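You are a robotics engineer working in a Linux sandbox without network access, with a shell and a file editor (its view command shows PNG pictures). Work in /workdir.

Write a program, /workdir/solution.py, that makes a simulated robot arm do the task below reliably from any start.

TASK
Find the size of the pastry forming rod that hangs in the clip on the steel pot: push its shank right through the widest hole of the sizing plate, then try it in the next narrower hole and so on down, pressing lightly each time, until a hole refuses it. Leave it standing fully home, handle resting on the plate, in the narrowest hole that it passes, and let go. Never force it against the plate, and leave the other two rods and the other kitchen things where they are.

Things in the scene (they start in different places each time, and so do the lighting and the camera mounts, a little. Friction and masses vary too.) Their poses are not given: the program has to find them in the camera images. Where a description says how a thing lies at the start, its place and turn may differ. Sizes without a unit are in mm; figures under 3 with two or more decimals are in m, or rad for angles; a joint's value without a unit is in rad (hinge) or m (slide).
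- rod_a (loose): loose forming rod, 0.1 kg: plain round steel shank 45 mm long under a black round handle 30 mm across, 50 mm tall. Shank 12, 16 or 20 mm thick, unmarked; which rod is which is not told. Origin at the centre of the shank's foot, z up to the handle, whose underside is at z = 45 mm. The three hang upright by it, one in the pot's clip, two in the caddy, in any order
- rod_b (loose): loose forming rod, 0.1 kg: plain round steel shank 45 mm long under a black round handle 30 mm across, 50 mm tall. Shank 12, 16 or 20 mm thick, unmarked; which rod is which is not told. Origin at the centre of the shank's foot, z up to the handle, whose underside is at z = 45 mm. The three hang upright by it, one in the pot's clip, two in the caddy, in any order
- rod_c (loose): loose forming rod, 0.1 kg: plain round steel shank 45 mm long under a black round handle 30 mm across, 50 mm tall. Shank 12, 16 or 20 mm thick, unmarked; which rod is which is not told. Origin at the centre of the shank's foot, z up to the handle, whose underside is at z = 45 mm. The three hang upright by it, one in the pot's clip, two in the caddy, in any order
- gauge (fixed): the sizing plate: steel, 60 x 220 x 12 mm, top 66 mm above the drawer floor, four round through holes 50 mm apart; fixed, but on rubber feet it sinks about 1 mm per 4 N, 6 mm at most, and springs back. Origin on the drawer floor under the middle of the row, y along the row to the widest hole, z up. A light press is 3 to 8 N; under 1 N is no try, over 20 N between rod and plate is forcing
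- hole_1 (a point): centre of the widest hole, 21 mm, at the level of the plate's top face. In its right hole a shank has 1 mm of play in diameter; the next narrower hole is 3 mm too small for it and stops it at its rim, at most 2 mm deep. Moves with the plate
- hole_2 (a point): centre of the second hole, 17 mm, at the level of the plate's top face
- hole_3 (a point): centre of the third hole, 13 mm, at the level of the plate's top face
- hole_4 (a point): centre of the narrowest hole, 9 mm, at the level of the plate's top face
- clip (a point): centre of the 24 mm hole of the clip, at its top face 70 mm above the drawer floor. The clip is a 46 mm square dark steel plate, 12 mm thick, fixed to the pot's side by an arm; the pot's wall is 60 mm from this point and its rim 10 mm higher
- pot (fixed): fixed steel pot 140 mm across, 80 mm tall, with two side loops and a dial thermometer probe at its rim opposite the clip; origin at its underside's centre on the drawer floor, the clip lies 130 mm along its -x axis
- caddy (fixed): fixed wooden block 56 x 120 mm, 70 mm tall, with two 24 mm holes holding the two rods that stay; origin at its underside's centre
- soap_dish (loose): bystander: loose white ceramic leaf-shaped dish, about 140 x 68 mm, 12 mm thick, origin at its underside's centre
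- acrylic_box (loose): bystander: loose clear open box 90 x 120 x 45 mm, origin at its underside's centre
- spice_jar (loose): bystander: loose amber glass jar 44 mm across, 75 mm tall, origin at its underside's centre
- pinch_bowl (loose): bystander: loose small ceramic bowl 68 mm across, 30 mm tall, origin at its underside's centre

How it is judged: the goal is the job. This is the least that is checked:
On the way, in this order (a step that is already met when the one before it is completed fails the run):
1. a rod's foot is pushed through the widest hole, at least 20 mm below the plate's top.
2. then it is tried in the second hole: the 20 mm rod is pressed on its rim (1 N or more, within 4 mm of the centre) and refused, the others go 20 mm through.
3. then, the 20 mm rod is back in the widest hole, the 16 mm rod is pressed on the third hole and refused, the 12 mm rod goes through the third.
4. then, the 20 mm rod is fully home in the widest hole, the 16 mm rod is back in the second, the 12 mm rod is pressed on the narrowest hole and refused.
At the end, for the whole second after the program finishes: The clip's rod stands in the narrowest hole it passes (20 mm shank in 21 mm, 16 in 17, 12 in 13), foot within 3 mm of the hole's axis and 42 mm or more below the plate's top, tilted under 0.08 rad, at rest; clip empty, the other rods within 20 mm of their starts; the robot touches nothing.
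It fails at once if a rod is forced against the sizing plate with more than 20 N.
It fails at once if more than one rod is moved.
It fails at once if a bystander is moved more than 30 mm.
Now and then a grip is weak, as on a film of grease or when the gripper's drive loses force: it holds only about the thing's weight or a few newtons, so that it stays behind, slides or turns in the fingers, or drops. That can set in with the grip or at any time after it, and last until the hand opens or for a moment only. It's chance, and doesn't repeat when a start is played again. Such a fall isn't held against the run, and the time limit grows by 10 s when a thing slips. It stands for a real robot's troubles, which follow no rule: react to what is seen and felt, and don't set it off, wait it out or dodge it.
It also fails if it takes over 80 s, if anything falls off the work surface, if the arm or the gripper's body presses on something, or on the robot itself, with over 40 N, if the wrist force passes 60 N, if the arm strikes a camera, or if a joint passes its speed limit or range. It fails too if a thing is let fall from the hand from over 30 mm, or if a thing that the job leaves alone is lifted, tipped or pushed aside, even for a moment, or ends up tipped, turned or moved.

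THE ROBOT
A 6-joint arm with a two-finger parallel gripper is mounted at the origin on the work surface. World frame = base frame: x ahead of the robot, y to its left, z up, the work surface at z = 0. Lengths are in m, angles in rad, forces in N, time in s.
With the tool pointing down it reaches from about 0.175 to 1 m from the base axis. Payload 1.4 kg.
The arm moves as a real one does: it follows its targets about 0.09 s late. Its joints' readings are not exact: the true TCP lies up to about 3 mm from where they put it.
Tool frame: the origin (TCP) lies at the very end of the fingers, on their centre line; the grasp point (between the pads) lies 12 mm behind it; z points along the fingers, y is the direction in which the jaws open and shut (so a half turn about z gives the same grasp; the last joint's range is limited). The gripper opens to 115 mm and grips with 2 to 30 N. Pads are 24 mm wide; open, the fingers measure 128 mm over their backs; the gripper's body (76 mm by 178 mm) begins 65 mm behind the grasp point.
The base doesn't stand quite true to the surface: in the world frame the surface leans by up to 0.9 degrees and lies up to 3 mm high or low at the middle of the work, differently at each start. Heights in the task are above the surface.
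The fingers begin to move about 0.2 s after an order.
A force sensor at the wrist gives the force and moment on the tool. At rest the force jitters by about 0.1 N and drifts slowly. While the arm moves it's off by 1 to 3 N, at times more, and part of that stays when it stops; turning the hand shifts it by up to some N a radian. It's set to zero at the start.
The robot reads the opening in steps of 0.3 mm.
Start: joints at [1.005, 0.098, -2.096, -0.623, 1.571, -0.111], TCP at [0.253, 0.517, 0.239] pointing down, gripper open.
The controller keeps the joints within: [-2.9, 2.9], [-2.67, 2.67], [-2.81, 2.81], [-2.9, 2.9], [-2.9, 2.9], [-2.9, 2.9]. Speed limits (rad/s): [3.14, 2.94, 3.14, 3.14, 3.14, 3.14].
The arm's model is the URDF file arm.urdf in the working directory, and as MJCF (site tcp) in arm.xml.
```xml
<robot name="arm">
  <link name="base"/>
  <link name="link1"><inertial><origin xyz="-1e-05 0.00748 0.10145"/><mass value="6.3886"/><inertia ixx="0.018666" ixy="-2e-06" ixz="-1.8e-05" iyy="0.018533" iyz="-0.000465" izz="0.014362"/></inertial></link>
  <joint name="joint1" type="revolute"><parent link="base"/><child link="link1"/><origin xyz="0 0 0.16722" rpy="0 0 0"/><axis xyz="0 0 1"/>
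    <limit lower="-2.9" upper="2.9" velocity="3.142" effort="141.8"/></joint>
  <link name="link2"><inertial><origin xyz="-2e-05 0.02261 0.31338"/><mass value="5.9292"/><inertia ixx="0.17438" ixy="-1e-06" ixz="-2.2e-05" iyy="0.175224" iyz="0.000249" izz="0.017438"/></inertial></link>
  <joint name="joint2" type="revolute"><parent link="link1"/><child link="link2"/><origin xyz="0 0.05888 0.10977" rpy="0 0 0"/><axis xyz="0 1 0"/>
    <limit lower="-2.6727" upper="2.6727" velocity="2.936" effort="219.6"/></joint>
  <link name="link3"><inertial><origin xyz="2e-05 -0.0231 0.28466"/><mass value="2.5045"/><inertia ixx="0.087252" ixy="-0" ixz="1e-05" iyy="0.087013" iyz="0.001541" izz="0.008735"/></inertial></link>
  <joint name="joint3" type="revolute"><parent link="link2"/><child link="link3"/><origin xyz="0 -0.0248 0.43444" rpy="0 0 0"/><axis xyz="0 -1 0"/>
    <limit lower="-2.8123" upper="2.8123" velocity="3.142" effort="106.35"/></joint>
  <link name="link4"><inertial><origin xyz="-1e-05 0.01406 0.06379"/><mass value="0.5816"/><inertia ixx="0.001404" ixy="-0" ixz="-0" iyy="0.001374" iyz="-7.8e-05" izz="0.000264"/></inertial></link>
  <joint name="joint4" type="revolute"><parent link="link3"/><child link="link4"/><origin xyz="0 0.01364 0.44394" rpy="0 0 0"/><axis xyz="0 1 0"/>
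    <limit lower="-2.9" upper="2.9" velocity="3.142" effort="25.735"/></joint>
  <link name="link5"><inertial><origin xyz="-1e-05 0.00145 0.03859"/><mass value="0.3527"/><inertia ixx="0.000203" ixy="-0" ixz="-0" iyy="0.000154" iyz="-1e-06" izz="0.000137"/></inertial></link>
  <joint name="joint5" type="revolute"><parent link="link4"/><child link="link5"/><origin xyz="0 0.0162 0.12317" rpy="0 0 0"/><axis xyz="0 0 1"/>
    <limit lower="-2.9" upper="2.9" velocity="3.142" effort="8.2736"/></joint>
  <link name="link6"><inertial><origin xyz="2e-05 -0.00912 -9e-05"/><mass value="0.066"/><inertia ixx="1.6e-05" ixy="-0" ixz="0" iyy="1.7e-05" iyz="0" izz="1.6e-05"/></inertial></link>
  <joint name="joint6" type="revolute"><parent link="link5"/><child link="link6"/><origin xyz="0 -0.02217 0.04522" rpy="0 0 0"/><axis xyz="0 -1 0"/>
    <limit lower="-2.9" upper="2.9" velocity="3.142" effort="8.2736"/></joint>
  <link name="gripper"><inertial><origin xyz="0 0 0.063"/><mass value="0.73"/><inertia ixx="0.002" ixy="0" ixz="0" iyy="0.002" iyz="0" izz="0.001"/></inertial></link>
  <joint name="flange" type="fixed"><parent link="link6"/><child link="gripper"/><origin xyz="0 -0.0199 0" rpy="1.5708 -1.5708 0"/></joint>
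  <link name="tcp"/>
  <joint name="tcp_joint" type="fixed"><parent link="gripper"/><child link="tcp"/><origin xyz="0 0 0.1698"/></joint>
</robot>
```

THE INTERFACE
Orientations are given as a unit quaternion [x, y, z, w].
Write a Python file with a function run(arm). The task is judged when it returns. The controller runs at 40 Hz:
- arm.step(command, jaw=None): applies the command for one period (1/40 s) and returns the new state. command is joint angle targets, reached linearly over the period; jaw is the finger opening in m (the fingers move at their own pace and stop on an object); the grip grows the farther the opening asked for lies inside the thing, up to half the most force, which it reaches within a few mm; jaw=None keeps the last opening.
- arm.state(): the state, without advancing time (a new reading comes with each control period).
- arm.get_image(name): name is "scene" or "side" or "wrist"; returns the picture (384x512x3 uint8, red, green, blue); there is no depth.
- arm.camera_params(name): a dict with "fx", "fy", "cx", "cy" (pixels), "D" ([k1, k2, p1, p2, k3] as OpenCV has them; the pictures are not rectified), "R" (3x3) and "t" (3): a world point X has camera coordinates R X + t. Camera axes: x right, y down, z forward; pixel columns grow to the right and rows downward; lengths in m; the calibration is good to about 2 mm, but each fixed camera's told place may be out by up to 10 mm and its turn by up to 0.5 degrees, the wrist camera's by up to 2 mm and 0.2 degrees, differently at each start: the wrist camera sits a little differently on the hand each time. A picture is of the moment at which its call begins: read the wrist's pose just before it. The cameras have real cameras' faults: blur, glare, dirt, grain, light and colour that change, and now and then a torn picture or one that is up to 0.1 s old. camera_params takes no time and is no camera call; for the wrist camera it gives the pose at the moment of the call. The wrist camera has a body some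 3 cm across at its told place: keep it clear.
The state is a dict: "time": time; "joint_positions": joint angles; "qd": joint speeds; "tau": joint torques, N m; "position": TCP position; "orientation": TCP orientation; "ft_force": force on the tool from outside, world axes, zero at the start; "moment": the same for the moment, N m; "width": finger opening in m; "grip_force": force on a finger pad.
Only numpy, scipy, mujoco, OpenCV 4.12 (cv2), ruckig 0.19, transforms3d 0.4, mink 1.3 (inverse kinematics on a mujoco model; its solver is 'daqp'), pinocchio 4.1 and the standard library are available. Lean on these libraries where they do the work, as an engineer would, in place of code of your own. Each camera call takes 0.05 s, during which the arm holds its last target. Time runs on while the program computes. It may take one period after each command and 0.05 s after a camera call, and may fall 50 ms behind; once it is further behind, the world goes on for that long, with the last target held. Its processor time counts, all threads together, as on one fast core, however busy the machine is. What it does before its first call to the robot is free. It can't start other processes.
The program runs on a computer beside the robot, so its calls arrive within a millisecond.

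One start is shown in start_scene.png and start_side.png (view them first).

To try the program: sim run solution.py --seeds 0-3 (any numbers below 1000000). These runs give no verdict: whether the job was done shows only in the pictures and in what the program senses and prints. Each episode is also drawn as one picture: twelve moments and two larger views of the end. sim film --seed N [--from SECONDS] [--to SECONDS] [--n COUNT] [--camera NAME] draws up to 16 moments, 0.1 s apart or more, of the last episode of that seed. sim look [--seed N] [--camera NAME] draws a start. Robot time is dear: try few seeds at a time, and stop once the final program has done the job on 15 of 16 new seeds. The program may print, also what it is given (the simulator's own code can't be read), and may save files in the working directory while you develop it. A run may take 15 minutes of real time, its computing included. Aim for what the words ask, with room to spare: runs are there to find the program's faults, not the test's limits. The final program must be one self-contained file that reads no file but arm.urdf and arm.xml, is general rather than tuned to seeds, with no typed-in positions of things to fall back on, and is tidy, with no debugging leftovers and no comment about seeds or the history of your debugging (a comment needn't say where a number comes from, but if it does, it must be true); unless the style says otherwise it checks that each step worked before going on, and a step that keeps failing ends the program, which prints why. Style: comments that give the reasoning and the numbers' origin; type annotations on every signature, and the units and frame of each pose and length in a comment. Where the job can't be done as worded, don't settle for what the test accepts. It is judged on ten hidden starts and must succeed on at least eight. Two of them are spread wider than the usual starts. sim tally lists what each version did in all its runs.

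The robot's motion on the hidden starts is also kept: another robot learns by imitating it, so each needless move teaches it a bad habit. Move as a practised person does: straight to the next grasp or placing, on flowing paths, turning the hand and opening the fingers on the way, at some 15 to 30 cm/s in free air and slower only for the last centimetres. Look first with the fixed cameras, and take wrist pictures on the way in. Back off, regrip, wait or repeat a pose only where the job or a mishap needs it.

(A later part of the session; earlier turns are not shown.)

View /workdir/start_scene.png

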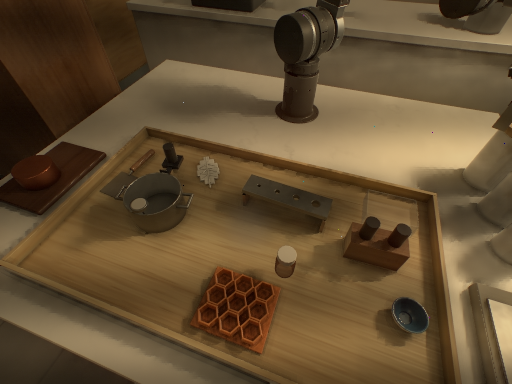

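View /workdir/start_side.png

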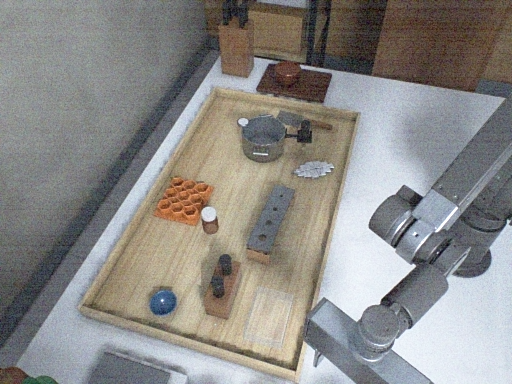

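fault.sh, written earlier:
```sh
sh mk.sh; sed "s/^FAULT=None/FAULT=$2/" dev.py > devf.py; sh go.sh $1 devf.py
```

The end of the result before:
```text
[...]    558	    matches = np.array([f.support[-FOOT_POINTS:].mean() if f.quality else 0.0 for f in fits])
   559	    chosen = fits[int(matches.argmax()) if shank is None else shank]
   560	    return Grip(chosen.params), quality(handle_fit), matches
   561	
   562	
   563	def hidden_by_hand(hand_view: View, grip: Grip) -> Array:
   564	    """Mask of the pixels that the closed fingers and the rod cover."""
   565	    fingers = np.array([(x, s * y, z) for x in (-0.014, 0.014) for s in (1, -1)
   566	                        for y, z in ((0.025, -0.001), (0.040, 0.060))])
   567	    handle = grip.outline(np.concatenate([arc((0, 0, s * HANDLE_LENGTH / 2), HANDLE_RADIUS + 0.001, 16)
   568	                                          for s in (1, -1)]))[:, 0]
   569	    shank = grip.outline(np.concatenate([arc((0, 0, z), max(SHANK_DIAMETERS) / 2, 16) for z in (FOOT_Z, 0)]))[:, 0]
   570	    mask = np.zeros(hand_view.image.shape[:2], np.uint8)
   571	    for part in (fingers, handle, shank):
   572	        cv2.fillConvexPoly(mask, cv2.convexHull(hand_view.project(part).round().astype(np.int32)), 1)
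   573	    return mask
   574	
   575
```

```bash
cd /workdir && sed -n 256,484p p2.py; echo -------; sed -n 270,342p p1.py
```

```bash
cd /workdir && cat dbg.py fault.sh; sim tally
```

```text
        self.other_handles = np.stack([GRID_X[others], GRID_Y[others]], 1)
        # One yaw serves the whole job: jaws along the row, so that the camera sees the
        # neighbouring holes beside the fingers, and the camera on the side away from the base.
        outwards = np.arctan2(centre[1], centre[0])
        self.yaw = outwards + wrap(yaw - outwards, np.pi)

    @property
    def shank(self) -> int:
        """Index of the shank size that the pictures suggest; only the holes decide."""
        return int(self.shank_matches.argmax())

    def looks_too_thick(self, hole: int) -> bool:
        """Whether the pictures clearly show a shank that cannot pass an untried hole."""
        thick, thin = self.shank_matches[:hole], self.shank_matches[hole:]
        return hole > max(self.passed, 0) and thick.max() > 1.15 * thin.max(initial=0.0)

    def see_grip(self, judge_shank: bool = False, swung: bool = False) -> tuple[EdgeMatcher, float]:
        """Measures the rod in the hand; returns the rest of the picture and the slide upwards, m."""
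        for _ in range(6):
            view = self.robot.look("wrist")
            edges, hand_view = view.edges(), view.in_frame(*self.robot.hand())
            grip, quality, matches = fit_grip(EdgeMatcher(hand_view, edges), self.grip,
                                              self.shank if self.shank_matches.any() else None, swung)
            if quality >= FAIR_FIT:
                break
            self.robot.wait(0.1)
        else:
            if self.robot.state["grip_force"] > 0.2:
                raise Failure("the wrist camera does not find the rod in the hand")
            self.robot.holding, self.robot.free_moment = False, None
            raise RodLost  # and the fingers are too weak to close on the gap
        slide = float(grip.params[2] - self.grip.params[2])
        if abs(slide) > SLIP_SLIDE or abs(grip.pitch - self.grip.pitch) > SLIP_TURN:
            self.slipped = True
        self.grip = grip
        sight = hand_view.centre - grip.point(FOOT_Z)
        self.sight_line = sight / np.linalg.norm(sight)
        if judge_shank:
            self.shank_matches += matches
        return EdgeMatcher(view, edges, hidden_by_hand(hand_view, grip)), slide

    def see_rod_and_plate(self) -> None:
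        """Measures the held rod and the plate in one picture."""
        for attempt in range(4):
            # The foot stands out best against the two wide holes.
            matcher, _ = self.see_grip(judge_shank=self.passed < 1)
            plate, quality = fit_plate(matcher, self.plate, wide=not self.plate_seen or attempt > 0)
            if not self.plate_seen:  # confirm at which end the widest hole is
                plate, quality = max((plate, quality), fit_plate(matcher, plate.reversed(), wide=False),
                                     key=lambda fit: fit[1])
            if quality >= FAIR_FIT:
                self.plate, self.plate_seen = plate, True
                return
            self.robot.settle()
        if not self.plate_seen:  # otherwise the earlier measurement is good enough for a guarded push
            raise Failure("the wrist camera does not find the plate")

    def see_standing_rod(self, base: Array, reach: int) -> Array | None:
        """Centre of the handle's underside if a rod stands within `reach` px of `base`."""
        for _ in range(2):
            view = self.robot.look("wrist")
            found, quality = fit_standing_rod(EdgeMatcher(view, view.edges()), base, reach)
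            if quality >= CLEAR_FIT:
                return found
            self.robot.tick()
        return None

    # ---- geometry

    def foot_in_hand(self) -> Array:
        """The held rod's foot in the hand frame."""
        return self.grip.point(FOOT_Z) + (USUAL_RANGE_ERROR[self.shank] + self.range_error) * self.sight_line

    def foot(self) -> Array:
        """Where the foot is now."""
        origin, axes = self.robot.hand()
        return origin + axes @ self.foot_in_hand()

    def foot_at(self, pose: Array) -> Array:
        """Where the foot is with the hand at a pose."""
        return pose[:3] + turn(*pose[3:]) @ self.foot_in_hand()

    def pose_for_foot(self, place: Array) -> Array:
        """The hand pose that puts the foot at a place; it tilts if the rod has turned in the fingers."""
        pitch = self.robot.goal[4]
        if abs(pitch + self.grip.pitch) > SLIP_TURN:
            pitch = -self.grip.pitch
        return np.array([*(place - turn(self.yaw, pitch) @ self.foot_in_hand()), self.yaw, pitch])

    def pose_over(self, base: Array, height: float) -> Array:
        """The hand pose with the fingertips either side of a standing rod, `height` m above `base`."""
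        # The camera's mount makes the middle of the jaws appear off the hand's axis.
        off_centre = turn(self.yaw)[:, 1] * self.grip.params[1]
        return np.array([*(base + UP * height - off_centre), self.yaw, 0.0])

    def travel_height(self, start: Array, end: Array) -> float:
        """Height for the foot on its way to a hole: low, unless a handle stands in the way."""
        if self.plate_seen and self.plate.distance(start) < 0:
            return end[2] + HOP_GAP
        way, handles = (end - start)[:2], self.other_handles - start[:2]
        share = np.clip(handles @ way / (way @ way), 0, 1)
        if (np.linalg.norm(handles - share[:, None] * way, axis=1) < 0.040).any():
            return ABOVE_ALL
        return max(self.clip[2], end[2]) + CARRY_GAP

    # ---- taking hold and letting go

    def fetch_from_clip(self) -> None:
        robot = self.robot
        robot.jaw = JAW_OPEN
        robot.move_to(self.pose_over(self.clip, LOOK_HEIGHT))
        robot.finish(early=0.1)
        for _ in range(4):
            view = robot.look("wrist")
            base, clip, quality = fit_rod_in_clip(EdgeMatcher(view, view.edges()), self.clip)
            if quality >= FAIR_FIT:
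                break
            robot.settle()
        else:
            raise Failure("the wrist camera does not find the rod in the clip")
        self.clip = self.socket = clip
        self.grasp(base)

    def grasp(self, base: Array) -> None:
        """Takes the standing rod whose handle's underside is at `base`, from just above or around it."""
        robot = self.robot
        for _ in range(3):
            target = self.pose_over(base, GRIP_HEIGHT)
            aside = target[:2] - robot.goal[:2]
            robot.move_by((*aside, 0))  # a stroke of its own, which is over before the descent is
            if np.linalg.norm(aside) > 0.012:
                robot.finish(early=0.25)
            robot.move_to(target, 0.15)
            robot.settle()
            seen = self.see_standing_rod(base, 30)
            if seen is not None:
                base = seen
                robot.move_to(self.pose_over(base, GRIP_HEIGHT))
                robot.finish(early=0.35)  # the fingers take that long to arrive
            if self.close_hand():
                origin, axes = robot.hand()
                x, _, z = axes.T @ (base + UP * HANDLE_LENGTH / 2 - origin)
                self.grip, self.slipped = Grip(np.array([x, self.grip.params[1], z, 0.0, 0.0])), False
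                return
            self.open_hand()
        raise Failure("the fingers keep missing the handle")

    def close_hand(self) -> bool:
        """Shuts the fingers; says whether they hold something as thick as the handle."""
        robot = self.robot
        robot.jaw = JAW_SHUT
        robot.wait_until(lambda: robot.state["width"] < 2 * HANDLE_RADIUS + 0.002, 1.2)
        robot.finish()
        robot.wait_until(lambda: robot.state["grip_force"] > 10, 0.2)
        robot.tick()
        robot.holding = abs(robot.state["width"] - 2 * HANDLE_RADIUS) < 0.002
        return robot.holding

    def open_hand(self) -> None:
        robot = self.robot
        robot.holding, robot.free_moment, robot.jaw = False, None, JAW_OPEN
        if not robot.wait_until(lambda: robot.state["width"] > 2 * HANDLE_RADIUS + 0.010, 1.5):
            raise Failure("the fingers do not open")

    def regrip(self) -> None:
        """Takes a fresh hold of the rod, which is home in its socket or stands on the rim."""
        self.note_mishap("the rod moved in the fingers; taking a fresh hold")
        self.open_hand()
        self.grasp(self.socket if self.in_socket else self.socket + UP * SHANK_LENGTH)

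    def let_go(self) -> bool:
        """Leaves the rod in its hole; says whether it is seen standing home from above."""
        self.open_hand()
        self.robot.move_to(self.pose_over(self.socket, LOOK_HEIGHT))
        self.robot.settle()
        seen = self.see_standing_rod(self.socket, 20)
        return seen is not None and bool(np.linalg.norm(seen - self.socket) < 0.006)

    # ---- trying the holes

    def try_next_hole(self) -> None:
        hole = self.passed + 1
        result = self.enter(hole, home=False)
        if result is Push.PRESSED:
            self.refused = True
            return
        if result is Push.SLID:  # no proper try: stand the rod in the last hole, to press again with a fresh hold
            self.enter(self.passed, home=True)
        elif hole < len(SHANK_DIAMETERS):
            self.passed = hole
            self.shank_matches[:hole] = 0
        else:
            raise Failure("the narrowest hole seemed to pass the rod, which no rod can")
        if self.slipped and self.socket[2] - self.foot()[2] > THROUGH_DEPTH + 0.004:
            self.regrip()

    def enter(self, hole: int, home: bool) -> Push:
        """Takes the rod to a hole and pushes it in. A stop counts only if it cannot be a near miss."""
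        for offset in SEARCH_OFFSETS:
            self.lift_clear(hole)
            self.line_up(hole, offset)
            self.socket = self.plate.hole(hole)
            result = self.push(home or self.slipped)  # after a slip it goes home for a fresh hold
            if result is Push.IN or self.looks_too_thick(hole):
                return result
        if hole <= max(self.passed, 0):
            raise Failure(f"the rod does not enter the {HOLE_DIAMETERS[hole] * 1000:.0f} mm hole")
        return result

    def lift_clear(self, hole: int) -> None:
        """Raises the foot for the way to a hole, and checks that the rod came along."""
        robot = self.robot
        for attempt in range(MAX_MISHAPS):
            start = self.foot_at(robot.goal)
            height = self.travel_height(start, self.plate.hole(hole))
            robot.move_by(UP * max(height - start[2], 0.0), 0.18)
            robot.wait_until(lambda: self.foot()[2] > height - 0.012, 2.0)
            _, slide = self.see_grip(judge_shank=not self.plate_seen)
            if slide > -SLIP_SLIDE:
                return
            # It is sliding out: safer to set it straight back, on the rim only if it goes on sliding.
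            if np.linalg.norm((start - self.socket)[:2]) < 0.005 and (self.in_socket or attempt > 0):
                robot.brake(3)
                robot.move_to(self.pose_for_foot(np.array([*start[:2], self.foot_at(robot.goal)[2]])))
                robot.settle()
                self.push(home=True)
                self.regrip()
        raise Failure("the rod keeps sliding when it is lifted")

-------
    return np.stack([distance * out + steps[:, None] * along, along, out], 1)


def placed(outline: Array, origin: Vector, axes: Array, growth: float = 0.0) -> Array:
    """An outline grown outwards by `growth` (m) and put into another frame."""
    outline = outline @ axes.T
    outline[:, 0] += origin + growth * outline[:, 2]
    return outline


@dataclass
class Fit:
    params: Array
    support: Array  # 0..1 for each visible point of the outline: is there an edge under it?

    @property
    def quality(self) -> float:
        return float(self.support.mean()) if len(self.support) >= 20 else 0.0


class EdgeMatcher:
    """Fits outlines to the edges of one picture, whatever their polarity or colour."""

    def __init__(self, view: View, edges: Array, hidden: Array | None = None) -> None:
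        self.view = view
        self.visible = np.zeros(edges.shape[:2], np.float32)
        self.visible[4:-4, 4:-4] = 1
        if hidden is not None:
            self.visible[hidden > 0] = 0
        self.edges = edges * self.visible[..., None]

    @cached_property
    def spread_edges(self) -> Array:
        return cv2.blur(self.edges, (3, 3))

    def _project(self, outline: Array) -> tuple[Array, Array, Array]:
        """Pixels, their normals, and the weights that read the tensor along those normals."""
        pixels = self.view.project(outline[..., 0, :])
        tangent = self.view.project(outline[..., 0, :] + 1e-4 * outline[..., 1, :]) - pixels
        length = np.linalg.norm(tangent, axis=-1) + 1e-12
        nx, ny = tangent[..., 1] / length, -tangent[..., 0] / length
        return pixels, np.stack([nx, ny], -1), np.stack([nx * nx, 2 * nx * ny, ny * ny], -1).astype(np.float32)

    def scores(self, outlines: Array) -> Array:
        """How well each of a stack of outlines lies on edges, 0..1."""
        pixels, _, weights = self._project(outlines)
        strength = np.sqrt(np.abs((sample(self.spread_edges, pixels) * weights).sum(-1)))
        return (strength / (strength + FAINT_EDGE)).mean(1)

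    def darkness(self, outline: Array, distance: float) -> float:
        """How much darker (log ratio) it is `distance` m inside an outline than outside."""
        inside, outside = (sample(self.view.brightness, self.view.project(outline[None, :, 0] + d * outline[:, 2]))
                           for d in (-distance, distance))
        return float(np.median(outside - inside))

    def search(self, outline: Array, reach: int) -> tuple[float, Array]:
        """Score and shift (px) of the outline's best place within `reach` px."""
        pixels, _, weights = self._project(outline)
        pixels = pixels.round().astype(int)
        inside = ((pixels >= 0) & (pixels < self.visible.shape[::-1])).all(1)
        padded = cv2.copyMakeBorder(self.spread_edges, *[reach] * 4, cv2.BORDER_CONSTANT)
        size = 2 * reach + 1
        total = np.zeros((size, size), np.float32)
        for (u, v), weight in zip(pixels[inside], weights[inside]):
            strength = np.sqrt(np.abs(padded[v:v + size, u:u + size] @ weight))
            total += strength / (strength + FAINT_EDGE)
        v, u = np.unravel_index(total.argmax(), total.shape)
        return float(total.max()) / len(outline), np.array([u, v], float) - reach

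    def refine(self, model: Callable[[Array], Array], prior: Vector, sigma: Vector,
               shift: Vector = (0.0, 0.0)) -> Fit:
        """Robust Gauss-Newton fit of a model's parameters, from its prior shifted by `shift` px.
```

```text


# ---- development recorder
import pickle as _pk, time as _tm, traceback as _tb
_run=run
FAULT=None
def run(arm):
    np.set_printoptions(precision=1,suppress=True,linewidth=200)
    L=dict(steps=[],shots=[],calls=[]);G=globals();now=[0]
    J=[None];F=dict(t=None,done=False,n={})
    I=Job.__init__
    def init(self,r): J[0]=self;I(self,r)
    Job.__init__=init
    if FAULT and FAULT[0]=='lay':
        LU=Job.line_up;once=[]
        def lu(self,*a):
            if not once:
                once.append(1);r=self.robot;r.move_to(np.array([FAULT[1],FAULT[2],r.goal[2],self.yaw,0]));r.finish()
                r.move_by((0,0,.075-r.goal[2]+.0));r.finish();r.move_to(r.goal+[0,0,0,FAULT[3],.25]);r.finish();r.jaw=.04;a_=np.random.uniform(0,6.28);r.move_by((.04*np.cos(a_),.04*np.sin(a_),.02));r.finish();r.move_by((0,0,.08));r.finish()
                r.holding=False;r.free_moment=None;raise RodLost
            return LU(self,*a)
        Job.line_up=lu
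    elif FAULT:
        meth,nth,delay,jaw,dur=FAULT;M=getattr(Job,meth);cnt=[0]
        def hooked(self,*a,**k):
            cnt[0]+=1
            if cnt[0]==nth: F['t']=now[0]+(delay if np.isscalar(delay) else np.random.uniform(*delay))
            return M(self,*a,**k)
        setattr(Job,meth,hooked)
    def fault(j,t):
        if F['t'] is None or F['done'] or t<F['t']: return j
        if j>0.04 or t>F['t']+FAULT[4]: F['done']=True;return j
        return FAULT[3]
    class A:
        def __getattr__(s,n): return getattr(arm,n)
        def step(s,q,j=None):
            j=fault(j,now[0]);st=arm.step(q,j);now[0]=st['time'];L['steps'].append((np.array(q),j,st));return st
        def get_image(s,n):
            st=arm.state();c=arm.camera_params(n);im=arm.get_image(n);L['shots'].append((n,st,c,im));return im
    def note(x): L['calls'].append((now[0],len(L['shots'])-1,x))
    def wrapf(name,fmt):
        if name not in G: return
        f=G[name]
        def g(*a,**k):
            r=f(*a,**k);note(name+' '+fmt(r,a));return r
        G[name]=g
    wrapf('fit_grip',lambda r,a:f"{r[0].params*1e3} foot {r[0].point(FOOT_Z)*1e3} q={r[1]:.2f} {(r[2]*100).round()}")
    wrapf('fit_plate',lambda r,a:f"{r[0].params*1e3} q={r[1]:.2f}")
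    wrapf('fit_rod_in_clip',lambda r,a:f"{r[0]*1e3} d={(r[0]-a[1])*1e3} q={r[2]:.2f}")
    wrapf('fit_standing_rod',lambda r,a:f"{r[0]*1e3} d={(r[0]-a[1])*1e3} q={r[1]:.2f}")
    wrapf('fit_lying_rod',lambda r,a:f"{r[0]*1e3} d={(r[0]-a[1])*1e3} yaw={r[1]:.2f} q={r[2]:.2f}")
    wrapf('survey_plate',lambda r,a:f"{r[0]:.2f} {r[1]*1e3} {r[2]:.2f}")
    P=Job.push
    def push(self,home):
        top=self.socket
        i=len(L['steps']);f0=self.robot.wrench();g0=self.robot.goal.copy()
        r=P(self,home);F=np.array([np.r_[s['ft_force'],s['moment']] for _,_,s in L['steps'][i:]] or [f0])-f0
        m=f"push home={home} {r.name} depth={(top[2]-self.foot()[2])*1e3:.1f} Fz={F[:,2].max():.1f} Fxy={np.linalg.norm(F[:,3:5],axis=1).max()/.24:.1f} yield={(self.robot.goal-g0)[:2]*1e3} dur={len(F)*DT:.1f} re={self.range_error*1e3:.1f} slip={self.slipped} votes={self.shank_matches}"
        note(m);print(f'{now[0]:.1f}',m);return r
    Job.push=push
    try: _run(A())
    except Exception: print(_tb.format_exc())
    qs={}
    for _,_,c in L['calls']:
        if ' q=' in c: qs.setdefault(c.split()[0],[]).append(float(c.split(' q=')[1][:4]))
    name='data/run_%d.pkl'%(_tm.time_ns()//1000%10**10);print(name,{k:(len(v),min(v)) for k,v in qs.items()})
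    _pk.dump(L,open(name,'wb'))
sh mk.sh; sed "s/^FAULT=None/FAULT=$2/" dev.py > devf.py; sh go.sh $1 devf.py
versions 1-14: 58 runs
version 15, devf.py: 2 runs, on seeds 17,19; peak wrist force 6 N, highest fall 15 mm, largest shift of a thing to be left alone 0 mm
version 16, devf.py: 1 runs, on seeds 18; peak wrist force 6 N, highest fall 12 mm, largest shift of a thing to be left alone 0 mm
version 17, devf.py: 1 runs, on seeds 3; peak wrist force 5 N, highest fall 0 mm, largest shift of a thing to be left alone 0 mm
version 18, devf.py: 1 runs, on seeds 7; peak wrist force 4 N, highest fall 0 mm, largest shift of a thing to be left alone 0 mm
version 19, devf.py: 1 runs, on seeds 8; peak wrist force 2 N, highest fall 0 mm, largest shift of a thing to be left alone 0 mm
version 20, devf.py: 1 runs, on seeds 5; peak wrist force 9 N, highest fall 0 mm, largest shift of a thing to be left alone 0 mm
version 21, devf.py: 1 runs, on seeds 6; peak wrist force 13 N, highest fall 23 mm, largest shift of a thing to be left alone 0 mm
version 22, devf.py: 1 runs, on seeds 8; peak wrist force 7 N, highest fall 20 mm, largest shift of a thing to be left alone 0 mm
version 23, devf.py: 1 runs, on seeds 5; peak wrist force 6 N, highest fall 0 mm, largest shift of a thing to be left alone 0 mm
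version 24, devf.py: 1 runs, on seeds 6; peak wrist force 13 N, highest fall 0 mm, largest shift of a thing to be left alone 0 mm
version 25, devf.py: 1 runs, on seeds 7; peak wrist force 3 N, highest fall 0 mm, largest shift of a thing to be left alone 0 mm
version 26, devf.py: 1 runs, on seeds 12; peak wrist force 5 N, highest fall 0 mm, largest shift of a thing to be left alone 0 mm
The program as it stands hasn't run.
```

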